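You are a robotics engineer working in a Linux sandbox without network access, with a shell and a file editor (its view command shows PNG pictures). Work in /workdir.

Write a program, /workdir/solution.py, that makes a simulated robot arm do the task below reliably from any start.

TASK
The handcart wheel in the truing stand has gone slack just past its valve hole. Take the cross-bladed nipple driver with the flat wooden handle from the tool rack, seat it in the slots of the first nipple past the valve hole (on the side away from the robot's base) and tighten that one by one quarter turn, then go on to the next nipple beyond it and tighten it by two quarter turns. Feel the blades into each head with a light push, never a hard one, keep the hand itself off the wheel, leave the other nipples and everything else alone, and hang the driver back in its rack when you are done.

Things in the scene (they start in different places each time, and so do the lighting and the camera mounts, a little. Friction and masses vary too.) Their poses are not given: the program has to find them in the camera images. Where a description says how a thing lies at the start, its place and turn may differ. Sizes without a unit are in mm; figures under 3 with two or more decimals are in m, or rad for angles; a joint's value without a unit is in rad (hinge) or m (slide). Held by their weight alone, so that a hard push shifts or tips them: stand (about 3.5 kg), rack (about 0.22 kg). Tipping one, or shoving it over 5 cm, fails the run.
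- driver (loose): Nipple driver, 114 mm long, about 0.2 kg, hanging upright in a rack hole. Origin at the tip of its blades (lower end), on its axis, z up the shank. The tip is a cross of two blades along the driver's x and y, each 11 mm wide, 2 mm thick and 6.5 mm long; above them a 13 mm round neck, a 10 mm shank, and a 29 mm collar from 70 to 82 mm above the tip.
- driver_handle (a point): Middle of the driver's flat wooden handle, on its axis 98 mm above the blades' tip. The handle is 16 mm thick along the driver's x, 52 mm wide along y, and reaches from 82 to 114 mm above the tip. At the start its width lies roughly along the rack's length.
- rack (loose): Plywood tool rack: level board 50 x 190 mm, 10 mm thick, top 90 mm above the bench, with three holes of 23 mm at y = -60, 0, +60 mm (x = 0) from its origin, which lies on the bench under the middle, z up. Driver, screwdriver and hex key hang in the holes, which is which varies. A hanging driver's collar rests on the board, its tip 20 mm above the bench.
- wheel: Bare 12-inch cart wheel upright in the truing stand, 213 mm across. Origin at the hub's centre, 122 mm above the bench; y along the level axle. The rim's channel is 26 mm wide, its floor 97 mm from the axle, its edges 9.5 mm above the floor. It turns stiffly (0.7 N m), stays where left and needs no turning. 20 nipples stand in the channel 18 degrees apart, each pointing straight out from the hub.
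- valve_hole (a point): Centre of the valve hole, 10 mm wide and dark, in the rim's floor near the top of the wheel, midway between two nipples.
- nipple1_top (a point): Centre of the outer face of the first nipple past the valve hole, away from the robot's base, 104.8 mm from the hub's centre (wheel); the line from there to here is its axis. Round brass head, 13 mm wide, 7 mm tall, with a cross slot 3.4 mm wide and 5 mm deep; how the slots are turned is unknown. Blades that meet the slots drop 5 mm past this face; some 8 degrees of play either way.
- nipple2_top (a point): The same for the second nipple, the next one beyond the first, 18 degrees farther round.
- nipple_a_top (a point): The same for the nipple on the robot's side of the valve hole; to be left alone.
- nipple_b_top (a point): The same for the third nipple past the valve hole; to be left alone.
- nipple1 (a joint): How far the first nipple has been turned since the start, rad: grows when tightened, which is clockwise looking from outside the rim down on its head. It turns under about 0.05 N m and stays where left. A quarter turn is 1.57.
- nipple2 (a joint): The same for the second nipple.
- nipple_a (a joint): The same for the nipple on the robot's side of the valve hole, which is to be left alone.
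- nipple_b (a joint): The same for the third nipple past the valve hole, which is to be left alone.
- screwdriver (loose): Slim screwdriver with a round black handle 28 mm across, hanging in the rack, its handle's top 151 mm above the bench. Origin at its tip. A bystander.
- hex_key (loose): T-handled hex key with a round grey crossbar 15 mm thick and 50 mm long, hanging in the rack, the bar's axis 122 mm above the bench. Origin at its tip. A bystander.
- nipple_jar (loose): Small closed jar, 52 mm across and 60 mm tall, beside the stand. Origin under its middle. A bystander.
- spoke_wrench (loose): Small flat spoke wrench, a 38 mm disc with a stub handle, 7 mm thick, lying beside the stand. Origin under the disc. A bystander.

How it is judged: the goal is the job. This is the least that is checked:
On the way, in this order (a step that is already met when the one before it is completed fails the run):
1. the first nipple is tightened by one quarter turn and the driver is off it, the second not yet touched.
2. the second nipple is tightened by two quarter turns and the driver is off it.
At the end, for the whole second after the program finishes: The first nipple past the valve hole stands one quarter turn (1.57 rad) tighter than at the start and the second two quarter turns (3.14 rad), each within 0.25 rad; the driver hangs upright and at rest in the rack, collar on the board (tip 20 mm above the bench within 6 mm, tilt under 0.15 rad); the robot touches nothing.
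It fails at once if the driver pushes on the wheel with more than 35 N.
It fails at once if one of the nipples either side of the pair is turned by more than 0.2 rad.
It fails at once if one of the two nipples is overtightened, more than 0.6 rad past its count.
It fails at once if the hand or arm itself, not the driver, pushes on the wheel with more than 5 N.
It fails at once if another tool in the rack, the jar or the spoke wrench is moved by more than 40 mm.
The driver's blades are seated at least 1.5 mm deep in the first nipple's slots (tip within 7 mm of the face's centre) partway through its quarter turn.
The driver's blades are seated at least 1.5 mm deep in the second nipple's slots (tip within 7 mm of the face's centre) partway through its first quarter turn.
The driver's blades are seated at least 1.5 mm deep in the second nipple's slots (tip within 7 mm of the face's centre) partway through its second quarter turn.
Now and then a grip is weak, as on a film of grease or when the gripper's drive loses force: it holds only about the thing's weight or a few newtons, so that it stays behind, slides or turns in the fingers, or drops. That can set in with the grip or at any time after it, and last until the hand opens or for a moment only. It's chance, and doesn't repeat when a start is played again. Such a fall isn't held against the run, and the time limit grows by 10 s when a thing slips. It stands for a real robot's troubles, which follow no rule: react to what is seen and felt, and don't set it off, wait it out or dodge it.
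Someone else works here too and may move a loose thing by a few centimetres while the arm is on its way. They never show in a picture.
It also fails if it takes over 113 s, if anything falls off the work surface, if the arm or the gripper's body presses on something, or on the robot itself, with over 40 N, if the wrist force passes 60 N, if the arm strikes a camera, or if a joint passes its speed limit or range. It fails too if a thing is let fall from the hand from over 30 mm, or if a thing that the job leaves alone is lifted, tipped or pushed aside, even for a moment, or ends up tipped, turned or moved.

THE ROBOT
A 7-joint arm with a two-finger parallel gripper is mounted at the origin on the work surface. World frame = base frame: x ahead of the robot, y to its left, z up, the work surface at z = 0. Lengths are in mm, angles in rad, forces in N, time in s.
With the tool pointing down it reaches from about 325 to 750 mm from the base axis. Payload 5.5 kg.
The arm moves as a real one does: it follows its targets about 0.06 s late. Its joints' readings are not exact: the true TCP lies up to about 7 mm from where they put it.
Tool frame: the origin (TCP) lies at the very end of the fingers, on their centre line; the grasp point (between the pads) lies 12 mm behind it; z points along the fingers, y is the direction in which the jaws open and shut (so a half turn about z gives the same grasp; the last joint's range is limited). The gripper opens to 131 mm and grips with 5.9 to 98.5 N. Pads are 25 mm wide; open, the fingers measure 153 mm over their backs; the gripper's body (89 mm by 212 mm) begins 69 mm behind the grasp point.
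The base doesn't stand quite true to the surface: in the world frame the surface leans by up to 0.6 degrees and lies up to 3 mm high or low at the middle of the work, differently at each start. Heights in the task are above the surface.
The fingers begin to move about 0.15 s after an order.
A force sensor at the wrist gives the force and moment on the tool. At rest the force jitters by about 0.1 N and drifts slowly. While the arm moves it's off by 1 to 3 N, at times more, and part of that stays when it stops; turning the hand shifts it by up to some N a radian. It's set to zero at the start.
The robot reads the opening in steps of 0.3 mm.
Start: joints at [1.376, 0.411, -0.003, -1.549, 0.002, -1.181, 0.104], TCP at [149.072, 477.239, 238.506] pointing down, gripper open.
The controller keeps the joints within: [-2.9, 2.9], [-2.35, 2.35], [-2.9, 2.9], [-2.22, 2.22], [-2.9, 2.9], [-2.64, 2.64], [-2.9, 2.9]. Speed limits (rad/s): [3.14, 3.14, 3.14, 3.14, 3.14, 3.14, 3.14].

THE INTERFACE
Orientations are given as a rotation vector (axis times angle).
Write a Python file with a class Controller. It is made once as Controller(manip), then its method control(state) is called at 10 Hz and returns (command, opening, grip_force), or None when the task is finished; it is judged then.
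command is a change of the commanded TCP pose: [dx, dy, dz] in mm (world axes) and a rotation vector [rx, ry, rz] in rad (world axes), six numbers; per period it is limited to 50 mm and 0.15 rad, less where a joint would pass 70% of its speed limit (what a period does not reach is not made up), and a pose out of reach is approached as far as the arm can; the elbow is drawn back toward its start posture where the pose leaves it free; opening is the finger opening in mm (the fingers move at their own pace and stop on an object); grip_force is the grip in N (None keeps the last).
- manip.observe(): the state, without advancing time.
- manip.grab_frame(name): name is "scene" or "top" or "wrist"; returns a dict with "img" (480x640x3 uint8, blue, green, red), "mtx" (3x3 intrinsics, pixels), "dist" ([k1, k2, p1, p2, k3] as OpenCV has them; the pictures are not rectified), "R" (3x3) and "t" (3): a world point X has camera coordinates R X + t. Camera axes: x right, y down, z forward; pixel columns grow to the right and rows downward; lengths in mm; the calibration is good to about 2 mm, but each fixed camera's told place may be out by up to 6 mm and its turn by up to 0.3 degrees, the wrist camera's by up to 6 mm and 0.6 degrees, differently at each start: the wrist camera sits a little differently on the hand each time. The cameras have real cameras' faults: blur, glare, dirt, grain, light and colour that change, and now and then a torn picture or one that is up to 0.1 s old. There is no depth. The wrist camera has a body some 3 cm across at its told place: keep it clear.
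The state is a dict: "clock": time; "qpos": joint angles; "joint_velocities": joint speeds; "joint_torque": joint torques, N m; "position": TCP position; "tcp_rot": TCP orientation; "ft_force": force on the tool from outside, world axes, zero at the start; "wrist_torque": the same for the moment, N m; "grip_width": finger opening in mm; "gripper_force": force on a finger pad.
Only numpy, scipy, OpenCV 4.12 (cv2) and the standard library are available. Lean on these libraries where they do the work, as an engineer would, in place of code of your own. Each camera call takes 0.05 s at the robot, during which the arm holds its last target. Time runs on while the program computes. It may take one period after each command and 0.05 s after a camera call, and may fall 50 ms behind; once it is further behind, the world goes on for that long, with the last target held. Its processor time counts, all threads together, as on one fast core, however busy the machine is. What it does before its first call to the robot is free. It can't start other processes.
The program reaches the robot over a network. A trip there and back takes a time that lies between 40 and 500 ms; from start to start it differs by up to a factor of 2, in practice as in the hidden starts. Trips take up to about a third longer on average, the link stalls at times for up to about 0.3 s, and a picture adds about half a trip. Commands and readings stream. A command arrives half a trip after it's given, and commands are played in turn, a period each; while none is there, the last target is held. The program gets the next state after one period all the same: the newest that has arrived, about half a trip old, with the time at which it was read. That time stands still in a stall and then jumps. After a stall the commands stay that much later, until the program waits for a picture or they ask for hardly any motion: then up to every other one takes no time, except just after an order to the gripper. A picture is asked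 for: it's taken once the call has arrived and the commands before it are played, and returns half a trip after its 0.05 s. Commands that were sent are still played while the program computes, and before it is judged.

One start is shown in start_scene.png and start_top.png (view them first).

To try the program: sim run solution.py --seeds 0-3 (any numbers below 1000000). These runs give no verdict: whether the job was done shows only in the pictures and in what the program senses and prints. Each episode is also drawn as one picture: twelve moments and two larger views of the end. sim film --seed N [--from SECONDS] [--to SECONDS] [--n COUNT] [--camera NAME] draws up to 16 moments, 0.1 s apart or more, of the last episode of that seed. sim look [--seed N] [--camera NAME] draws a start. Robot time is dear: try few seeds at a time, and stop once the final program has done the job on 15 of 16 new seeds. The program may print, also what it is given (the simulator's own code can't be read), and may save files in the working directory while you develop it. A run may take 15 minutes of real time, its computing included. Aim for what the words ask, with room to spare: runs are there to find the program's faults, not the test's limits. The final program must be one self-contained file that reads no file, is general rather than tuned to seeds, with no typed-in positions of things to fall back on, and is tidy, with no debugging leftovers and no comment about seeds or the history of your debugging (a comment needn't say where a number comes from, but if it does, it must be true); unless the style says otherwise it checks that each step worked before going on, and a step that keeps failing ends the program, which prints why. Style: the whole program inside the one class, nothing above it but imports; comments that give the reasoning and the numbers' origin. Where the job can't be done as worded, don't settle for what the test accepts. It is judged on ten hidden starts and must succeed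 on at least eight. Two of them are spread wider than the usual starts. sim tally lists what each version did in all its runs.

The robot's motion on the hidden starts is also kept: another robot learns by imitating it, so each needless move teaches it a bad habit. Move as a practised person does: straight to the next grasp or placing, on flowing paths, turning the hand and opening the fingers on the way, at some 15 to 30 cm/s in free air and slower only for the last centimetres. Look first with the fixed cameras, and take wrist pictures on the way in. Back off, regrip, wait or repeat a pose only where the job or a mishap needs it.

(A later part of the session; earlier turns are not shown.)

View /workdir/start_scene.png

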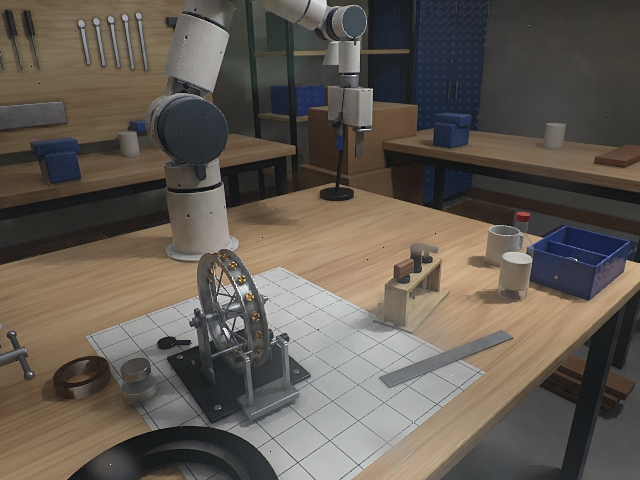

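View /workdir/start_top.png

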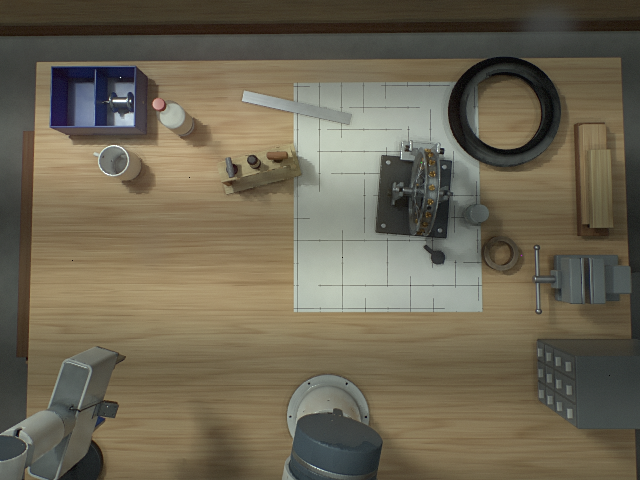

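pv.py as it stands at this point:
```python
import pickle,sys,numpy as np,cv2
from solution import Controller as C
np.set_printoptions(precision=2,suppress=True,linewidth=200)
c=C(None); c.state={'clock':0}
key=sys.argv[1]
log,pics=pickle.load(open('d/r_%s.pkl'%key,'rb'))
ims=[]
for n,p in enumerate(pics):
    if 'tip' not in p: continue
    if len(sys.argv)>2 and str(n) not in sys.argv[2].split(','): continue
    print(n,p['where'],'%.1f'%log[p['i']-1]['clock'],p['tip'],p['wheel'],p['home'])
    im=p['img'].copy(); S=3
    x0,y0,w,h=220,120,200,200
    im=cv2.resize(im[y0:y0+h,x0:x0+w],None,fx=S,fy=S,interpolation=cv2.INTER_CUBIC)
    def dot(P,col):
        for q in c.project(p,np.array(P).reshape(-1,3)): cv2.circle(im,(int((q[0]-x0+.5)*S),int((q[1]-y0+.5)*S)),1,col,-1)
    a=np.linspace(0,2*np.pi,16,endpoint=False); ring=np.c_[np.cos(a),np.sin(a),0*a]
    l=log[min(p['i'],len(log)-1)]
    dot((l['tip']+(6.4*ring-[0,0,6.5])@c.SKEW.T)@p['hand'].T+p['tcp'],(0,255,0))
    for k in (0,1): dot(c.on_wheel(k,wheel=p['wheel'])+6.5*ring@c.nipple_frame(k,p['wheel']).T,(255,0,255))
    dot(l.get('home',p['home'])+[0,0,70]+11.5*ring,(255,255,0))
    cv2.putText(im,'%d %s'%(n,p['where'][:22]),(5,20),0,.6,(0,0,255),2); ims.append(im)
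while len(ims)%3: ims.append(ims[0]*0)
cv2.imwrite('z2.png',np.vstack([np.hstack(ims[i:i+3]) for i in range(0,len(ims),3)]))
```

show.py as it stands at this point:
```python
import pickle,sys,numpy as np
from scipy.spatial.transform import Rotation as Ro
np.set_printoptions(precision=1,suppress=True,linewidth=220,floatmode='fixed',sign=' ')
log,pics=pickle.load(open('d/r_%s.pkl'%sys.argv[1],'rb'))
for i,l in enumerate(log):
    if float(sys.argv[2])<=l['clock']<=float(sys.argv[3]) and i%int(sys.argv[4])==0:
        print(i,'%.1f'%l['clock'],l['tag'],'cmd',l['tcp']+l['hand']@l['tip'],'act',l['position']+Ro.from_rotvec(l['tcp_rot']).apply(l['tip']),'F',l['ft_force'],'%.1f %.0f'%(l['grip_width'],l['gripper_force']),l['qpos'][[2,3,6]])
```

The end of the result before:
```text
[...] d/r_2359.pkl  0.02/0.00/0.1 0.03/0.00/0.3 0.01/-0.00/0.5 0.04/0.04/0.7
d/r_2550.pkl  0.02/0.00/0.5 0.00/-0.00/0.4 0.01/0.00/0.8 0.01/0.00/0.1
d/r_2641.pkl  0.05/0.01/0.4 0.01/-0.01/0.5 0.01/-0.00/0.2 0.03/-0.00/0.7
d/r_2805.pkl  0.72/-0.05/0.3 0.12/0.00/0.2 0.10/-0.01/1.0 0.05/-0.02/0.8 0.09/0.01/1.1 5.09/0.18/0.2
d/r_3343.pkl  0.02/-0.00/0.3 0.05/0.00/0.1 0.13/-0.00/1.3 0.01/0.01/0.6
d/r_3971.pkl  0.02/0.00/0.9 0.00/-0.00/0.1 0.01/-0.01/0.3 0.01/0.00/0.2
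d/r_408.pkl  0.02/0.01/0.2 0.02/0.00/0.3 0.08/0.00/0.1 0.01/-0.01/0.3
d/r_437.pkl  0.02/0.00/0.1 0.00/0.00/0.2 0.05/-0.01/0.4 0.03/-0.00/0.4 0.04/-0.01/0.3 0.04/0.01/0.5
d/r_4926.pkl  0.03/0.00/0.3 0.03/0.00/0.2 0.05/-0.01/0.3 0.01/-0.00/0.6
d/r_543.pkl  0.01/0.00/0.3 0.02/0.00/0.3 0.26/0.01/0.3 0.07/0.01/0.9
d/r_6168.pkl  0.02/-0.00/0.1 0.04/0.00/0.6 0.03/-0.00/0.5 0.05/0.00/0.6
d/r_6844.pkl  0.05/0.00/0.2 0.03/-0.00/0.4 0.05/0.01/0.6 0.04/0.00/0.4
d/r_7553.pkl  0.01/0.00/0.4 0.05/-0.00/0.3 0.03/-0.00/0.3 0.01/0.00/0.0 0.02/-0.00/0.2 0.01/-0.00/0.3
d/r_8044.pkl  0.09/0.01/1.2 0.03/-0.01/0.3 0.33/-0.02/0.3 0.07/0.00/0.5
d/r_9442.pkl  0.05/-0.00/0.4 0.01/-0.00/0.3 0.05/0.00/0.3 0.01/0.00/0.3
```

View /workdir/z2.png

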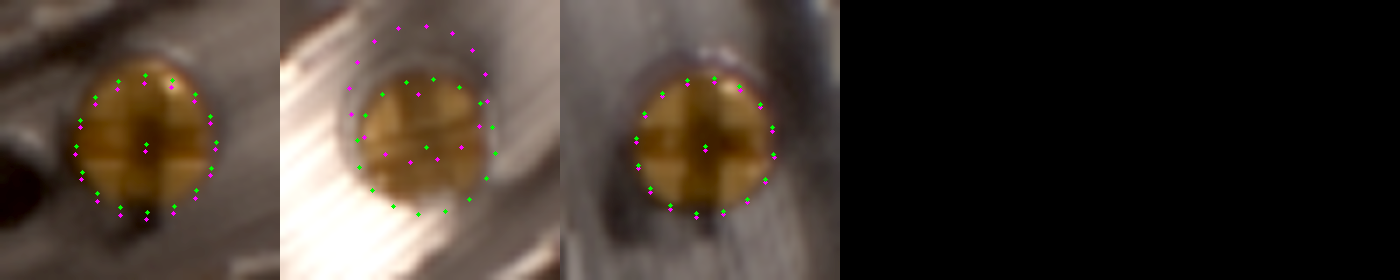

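```bash
cd /workdir && mkdir -p old && cp d/r_*.pkl old/ && python3 mkdev.py && sim run dev.py --seeds 19-21 | grep -v drawn; sim run dev.py --seeds 16-16 | grep -v drawn; python3 plot.py 7553 4926 2805 437
```

View /workdir/z1.png

```text
seed 19: ran (57.99 s, 1.37 s of it while the program computed)
  peaks (forces smoothed over 0.04 s; joint_speed as a share of its limit): {'wrist_N': 32.57, 'joint_speed': 0.25}
  printed:
    key 7553
      7.4 s  the fingers are empty
     13.6 s  the driver sits crooked in the fingers
     19.9 s  the blades have met the board
     35.3 s  the driver sits crooked in the fingers
     41.9 s  the blades have met the board
     46.3 s  the blades have met the board
     51.6 s  the blades have met the board
     56.4 s  the blades have met the board
    Stopped: the driver cannot be brought into the rack's free hole
seed 20: ran (51.79 s, 1.43 s of it while the program computed)
  peaks (forces smoothed over 0.04 s; joint_speed as a share of its limit): {'wrist_N': 8.58, 'joint_speed': 0.34}
  printed:
    key 4926
      8.7 s  holding the driver
     19.2 s  nipple 1: touch at -3.0 mm, floor
     23.3 s  nipple 1 stands 1.56 rad tighter, by picture
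     33.8 s  nipple 2: touch at -4.9 mm, floor
     40.1 s  nipple 2 stands 3.13 rad tighter, by picture
     50.1 s  done
seed 21: ran (59.5 s, 1.52 s of it while the program computed)
  peaks (forces smoothed over 0.04 s; joint_speed as a share of its limit): {'wrist_N': 18.55, 'joint_speed': 0.39}
  printed:
    key 2805
      8.2 s  holding the driver
     18.4 s  nipple 1: touch at -2.0 mm, floor
     22.5 s  nipple 1 stands 1.55 rad tighter, by picture
     33.0 s  nipple 2: touch at -4.6 mm, unsure
     39.3 s  nipple 2 stands 2.52 rad tighter, by picture
     47.2 s  the blades have met the board
     57.7 s  done
3 run
seed 16: ran (49.32 s, 1.26 s of it while the program computed)
  peaks (forces smoothed over 0.04 s; joint_speed as a share of its limit): {'wrist_N': 23.57, 'joint_speed': 0.33}
  printed:
    key 437
      8.2 s  holding the driver
     18.9 s  nipple 1: touch at -3.9 mm, floor
     23.0 s  nipple 1 stands 1.57 rad tighter, by picture
     31.9 s  nipple 2: touch at -4.8 mm, floor
     38.3 s  nipple 2 stands 3.19 rad tighter, by picture
     47.5 s  done
1 run
Traceback (most recent call last):
  File "/workdir/plot.py", line 26, in <module>
    rows.append(np.hstack(row+[row[0]*0]*(2-len(row))))
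                               ~~~^^^
IndexError: list index out of range
```

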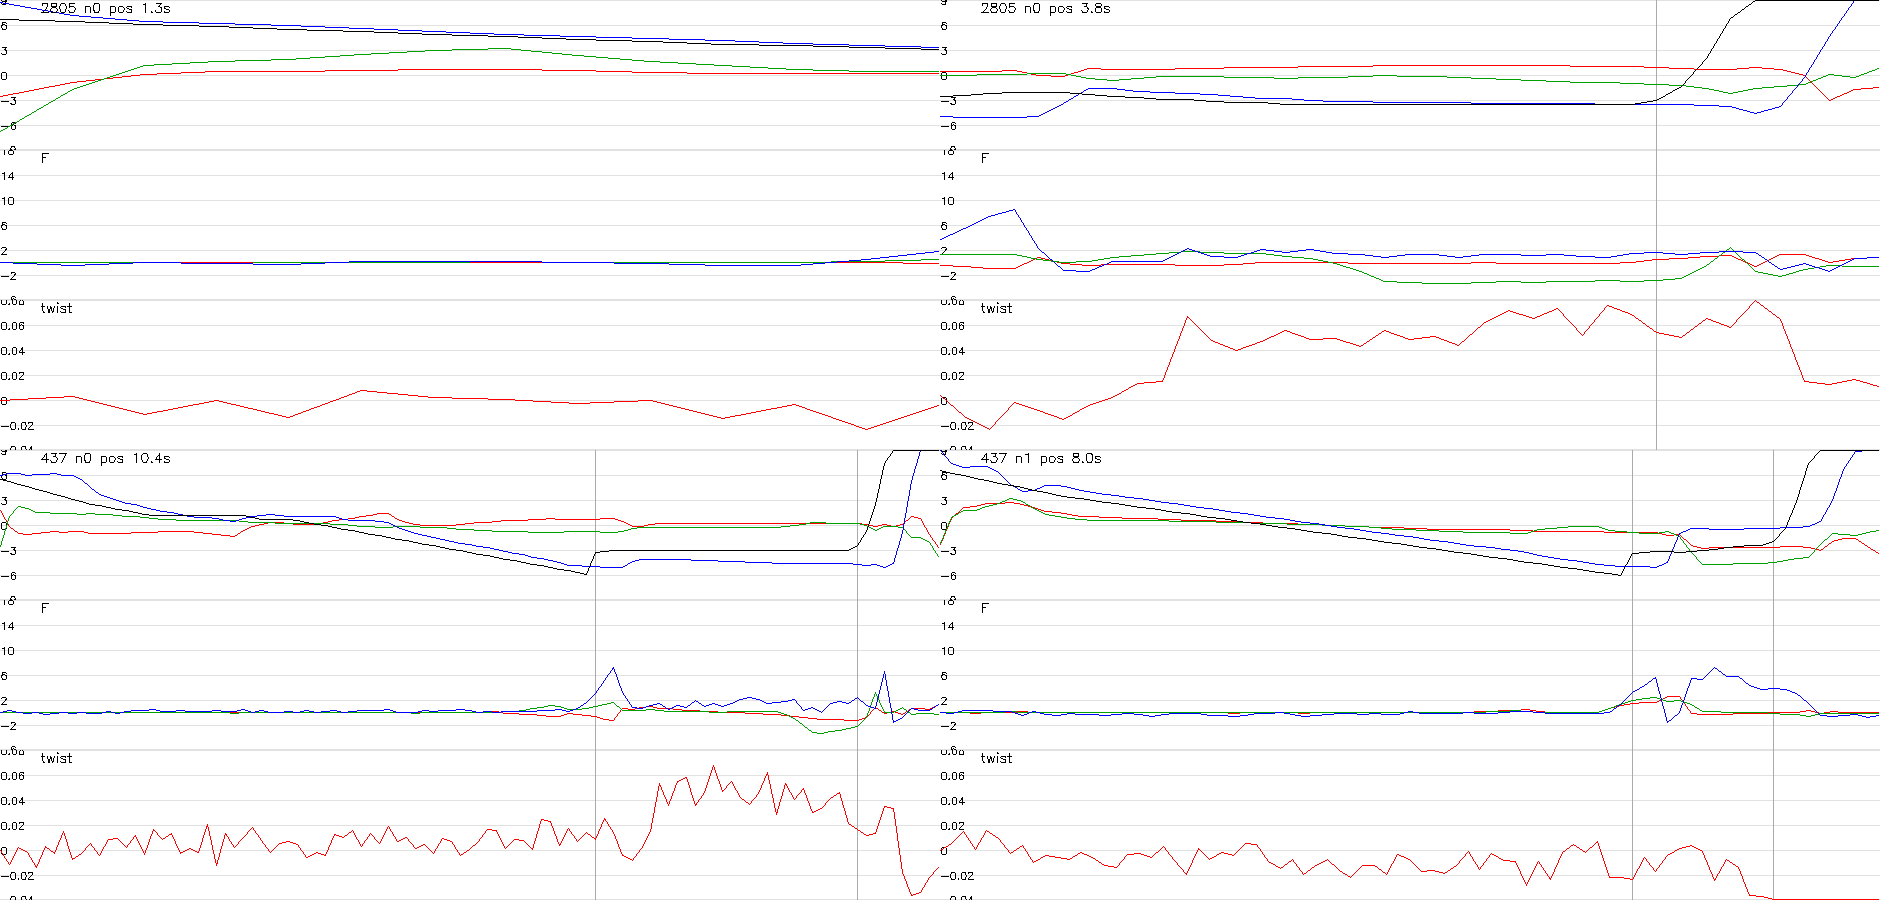

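```bash
cd /workdir && python3 pv.py 7553 3,4,5,6,7,8,9,10,11; cp z2.png z3.png; python3 pv.py 2805 8,9,10,11,12,13; python3 plot.py 4926 2805 437; python3 show.py 2805 44.3 47.6 2 | cut -c1-150
```

View /workdir/z3.png

View /workdir/z2.png

View /workdir/z1.png

```text
3 take_driver/locate_driver/look/look/wait 4.3 [-4.  0. 90.] [459.15 -17.47 122.    -0.56  -0.07] [417. 316.  20.]
8 tighten/sight_nipple/read_nipple/look/look/wait 25.1 [-4.96  0.11 88.24] [ 595.93 -178.41  121.88   -0.1    -0.17] [558.35 408.3   17.65]
392 44.5 hang_driver/move cmd [ 557.1  399.5  169.4] act [ 559.8  354.4  209.2] F [ 1.0  1.2 -3.3] 15.7 70 [ 0.8 -0.9 -0.2]
394 44.7 hang_driver/look/look/wait cmd [ 557.0  400.4  167.7] act [ 554.3  387.3  183.8] F [ 2.9  1.4 -3.4] 15.7 70 [ 0.9 -0.9 -0.3]
396 44.9 hang_driver/look/look/wait cmd [ 557.0  400.4  167.7] act [ 554.3  399.4  168.6] F [ 0.1 -0.3 -2.2] 15.7 70 [ 0.8 -0.9 -0.4]
398 45.6 hang_driver/move cmd [ 558.3  404.5  157.2] act [ 556.8  399.4  166.8] F [-0.2 -0.3 -1.7] 15.7 70 [ 0.8 -0.9 -0.4]
400 45.8 hang_driver/move cmd [ 559.6  409.0  125.7] act [ 557.7  400.9  166.3] F [ 1.3  0.1 -0.1] 15.7 70 [ 0.7 -0.9 -0.4]
402 46.0 hang_driver/move cmd [ 559.7  409.7  102.4] act [ 558.4  405.0  153.5] F [-1.1  0.1 -2.0] 15.7 70 [ 0.7 -0.9 -0.4]
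404 46.2 hang_driver/feel_down cmd [ 559.8  409.7   98.3] act [ 560.5  410.3  123.0] F [-1.1  1.4 -2.1] 15.7 70 [ 0.7 -0.9 -0.4]
406 46.4 hang_driver/feel_down cmd [ 559.7  409.6   95.5] act [ 560.0  409.5  100.7] F [ 0.6  0.3 -1.8] 15.7 70 [ 0.6 -0.9 -0.4]
408 46.6 hang_driver/feel_down cmd [ 559.8  409.8   92.7] act [ 558.6  408.8   96.8] F [ 0.5 -0.4 -1.2] 16.0 25 [ 0.6 -0.9 -0.4]
410 46.8 hang_driver/feel_down cmd [ 560.0  410.0   91.3] act [ 559.0  408.8   94.2] F [-0.1 -0.0 -1.2] 16.0 25 [ 0.6 -0.9 -0.5]
412 47.0 hang_driver/feel_down cmd [ 560.2  410.2   88.5] act [ 559.3  409.2   91.5] F [ 0.3 -0.1 -1.4] 16.0 25 [ 0.5 -0.9 -0.5]
414 47.2 hang_driver/move cmd [ 560.1  409.8   91.3] act [ 560.1  409.6   90.4] F [ 0.2  0.3  4.5] 16.0 25 [ 0.5 -0.9 -0.5]
416 47.4 hang_driver/move cmd [ 559.3  406.0  127.4] act [ 560.6  409.5   89.6] F [-3.0 -1.0 15.7] 16.0 25 [ 0.5 -0.9 -0.5]
418 47.6 hang_driver/move cmd [ 558.5  402.2  163.5] act [ 560.2  409.8   90.3] F [ 0.9  0.2 -2.3] 16.0 25 [ 0.5 -0.9 -0.5]
Traceback (most recent call last):
  File "/workdir/pv.py", line 19, in <module>
    dot((l['tip']+(6.4*ring-[0,0,6.5])@c.SKEW.T)@p['hand'].T+p['tcp'],(0,255,0))
                  ~~~~~~~~~~~~~~~~~~~~^~~~~~~~~
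ValueError: matmul: Input operand 1 does not have enough dimensions (has 0, gufunc core with signature (n?,k),(k,m?)->(n?,m?) requires 1)
Traceback (most recent call last):
  File "/workdir/pv.py", line 19, in <module>
    dot((l['tip']+(6.4*ring-[0,0,6.5])@c.SKEW.T)@p['hand'].T+p['tcp'],(0,255,0))
                  ~~~~~~~~~~~~~~~~~~~~^~~~~~~~~
ValueError: matmul: Input operand 1 does not have enough dimensions (has 0, gufunc core with signature (n?,k),(k,m?)->(n?,m?) requires 1)
```

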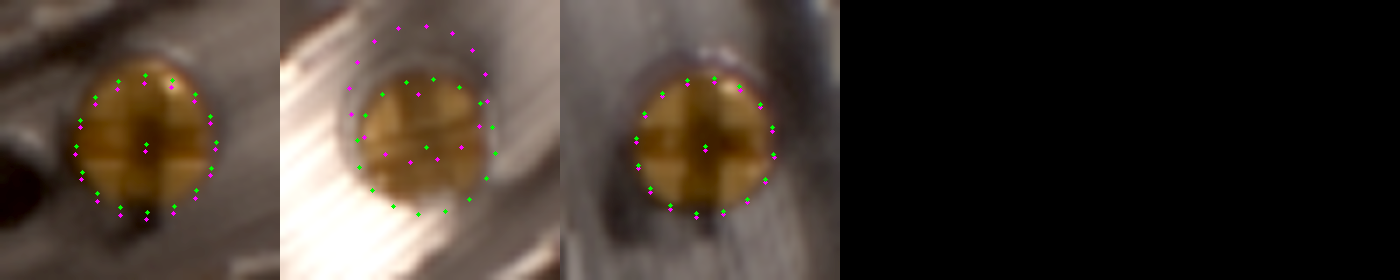

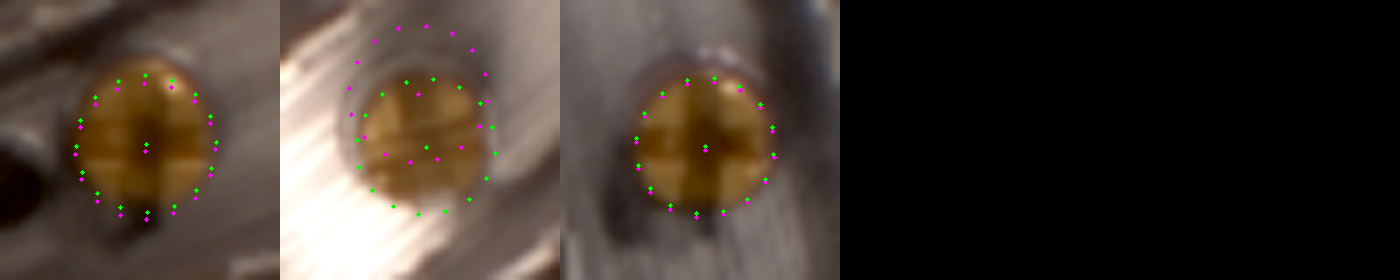

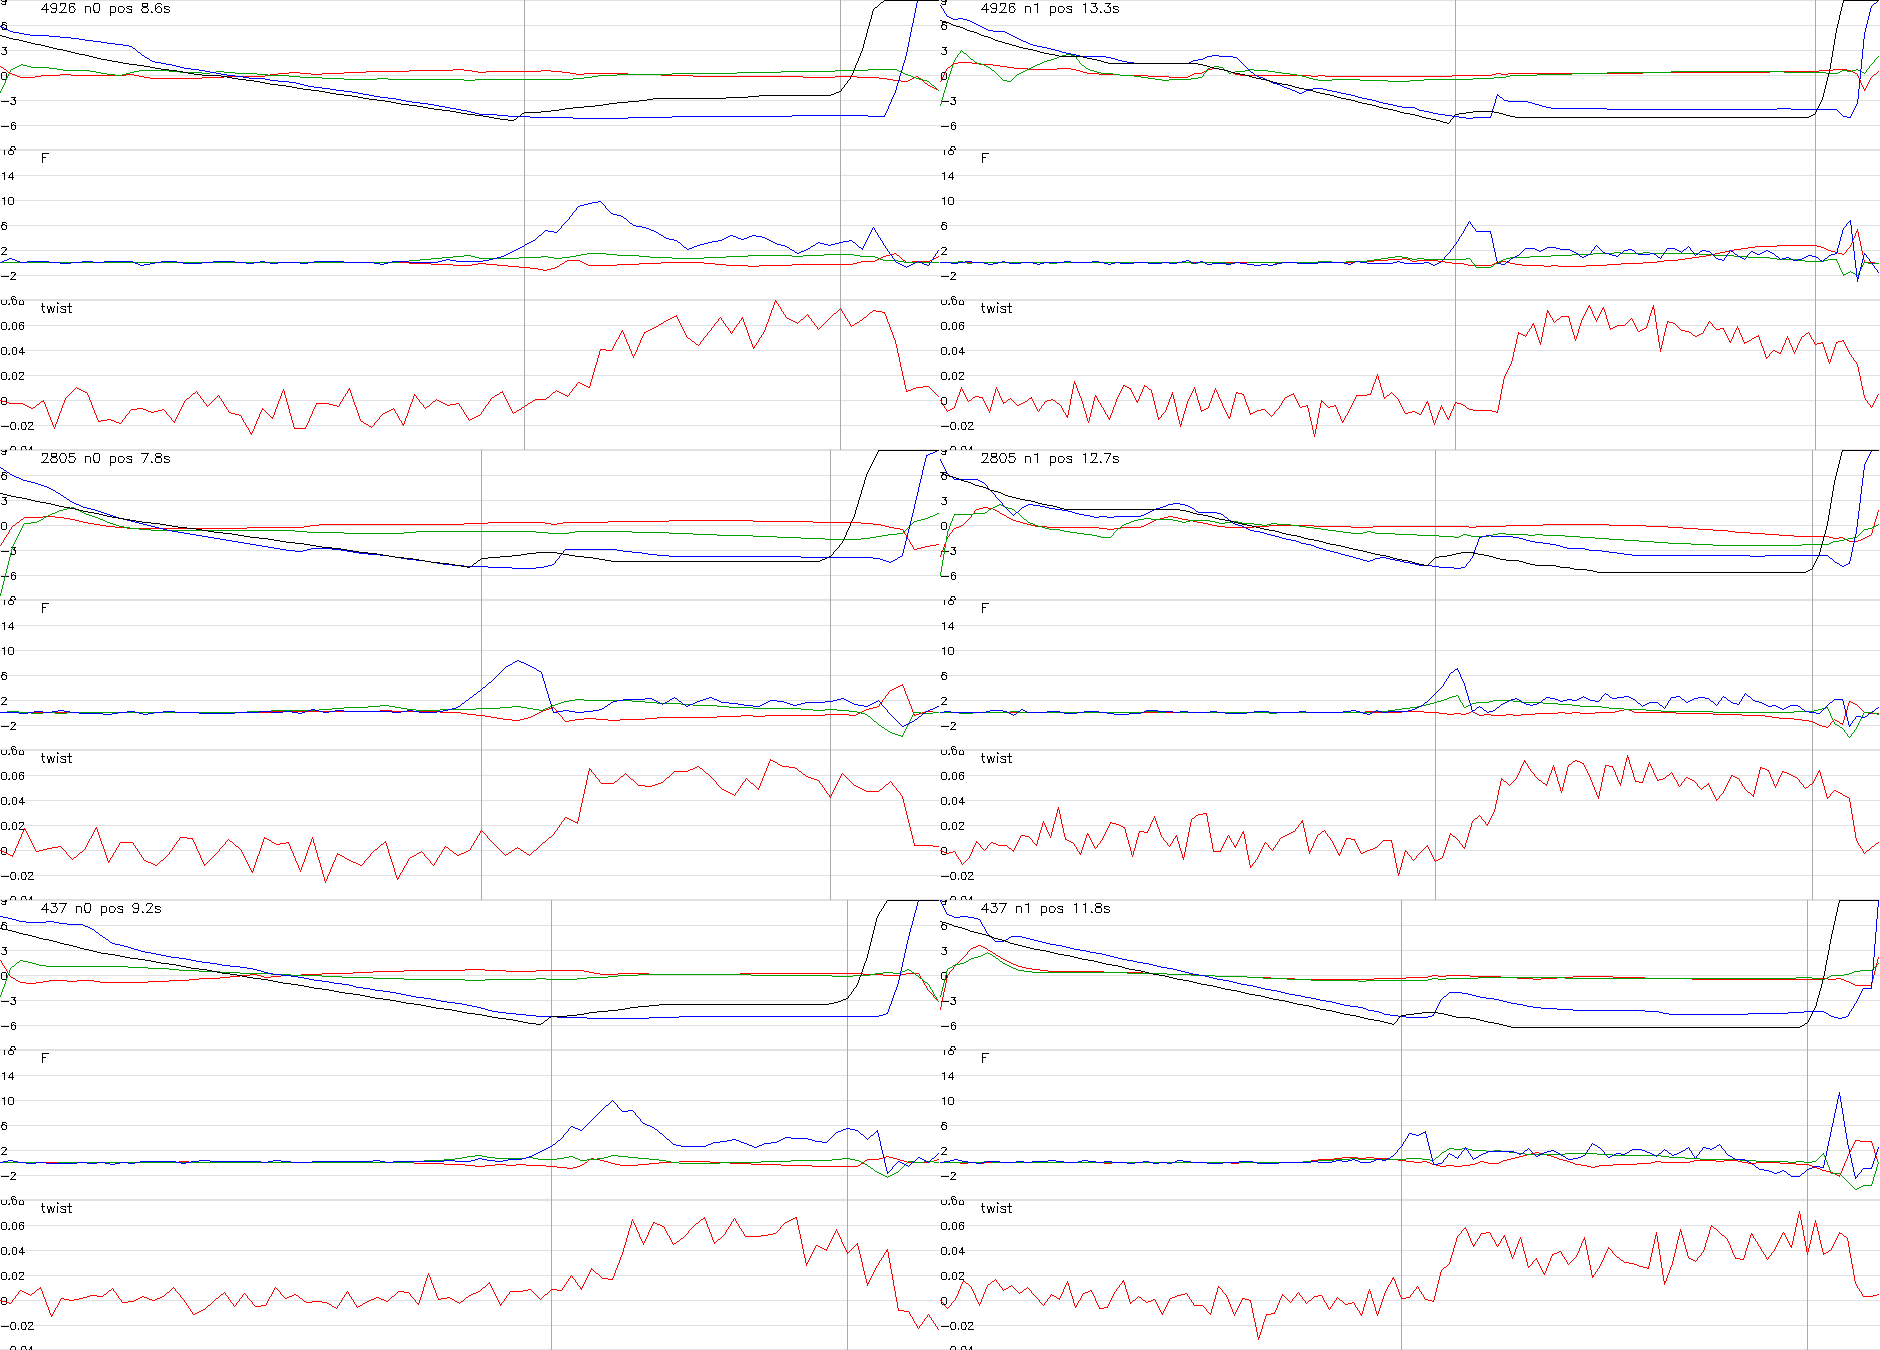

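```bash
cd /workdir && sed -i "s/@c.SKEW.T)/@__import__('scipy.spatial.transform').spatial.transform.Rotation.from_euler('y',c.SKEW).as_matrix().T)/; s/S=3/S=2/" pv.py; python3 pv.py 7553 4,5,6,7,8,9; cp z2.png z3.png; sed -i 's/S=2/S=3/' pv.py; python3 pv.py 2805 8,9,10,11,12,13
```

View /workdir/z3.png

View /workdir/z2.png

```text
4 recover/let_go/look/look/wait 8.6 [-4.  0. 90.] [459.15 -17.47 122.    -0.56  -0.07] [419.46 314.12  16.92]
5 take_driver/locate_driver/look/look/wait 9.7 [-4.  0. 90.] [459.15 -17.47 122.    -0.56  -0.07] [419.46 314.12  16.92]
6 take_driver/look/look/wait 13.5 [-3.83 -0.   90.06] [459.15 -17.47 122.    -0.56  -0.07] [418.86 313.15  16.92]
7 recover/hang_driver/look/look/wait 15.7 [27.11 -3.88 85.14] [459.15 -17.47 122.    -0.56  -0.07] [418.86 313.15  16.92]
8 recover/hang_driver/look/look/wait 20.7 [31.81 -1.59 85.14] [459.15 -17.47 122.    -0.56  -0.07] [420.26 313.15  16.92]
9 recover/hang_driver/let_go/look/look/wait 30.4 [-4.  0. 90.] [459.15 -17.47 122.    -0.56  -0.07] [419.56 313.15  16.92]
8 tighten/sight_nipple/read_nipple/look/look/wait 25.1 [-4.96  0.11 88.24] [ 595.93 -178.41  121.88   -0.1    -0.17] [558.35 408.3   17.65]
9 tighten/read_nipple/look/look/wait 39.2 [-4.87  0.12 88.24] [ 597.56 -175.79  122.11   -0.1    -0.17] [558.35 408.3   17.65]
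10 tighten/sight_nipple/read_nipple/look/look/wait 41.2 [-4.87  0.13 88.24] [ 595.88 -178.37  122.32   -0.1    -0.17] [558.35 408.3   17.65]
11 hang_driver/look/look/wait 44.9 [-4.7   0.19 88.24] [ 596.54 -178.03  122.23   -0.1    -0.17] [558.35 408.3   17.65]
12 hang_driver/look/look/wait 48.0 [-4.86  0.26 88.24] [ 596.54 -178.03  122.23   -0.1    -0.17] [559.75 409.7   17.65]
13 hang_driver/let_go/look/look/wait 57.5 [-4.  0. 90.] [ 596.54 -178.03  122.23   -0.1    -0.17] [560.45 410.4   17.65]
```

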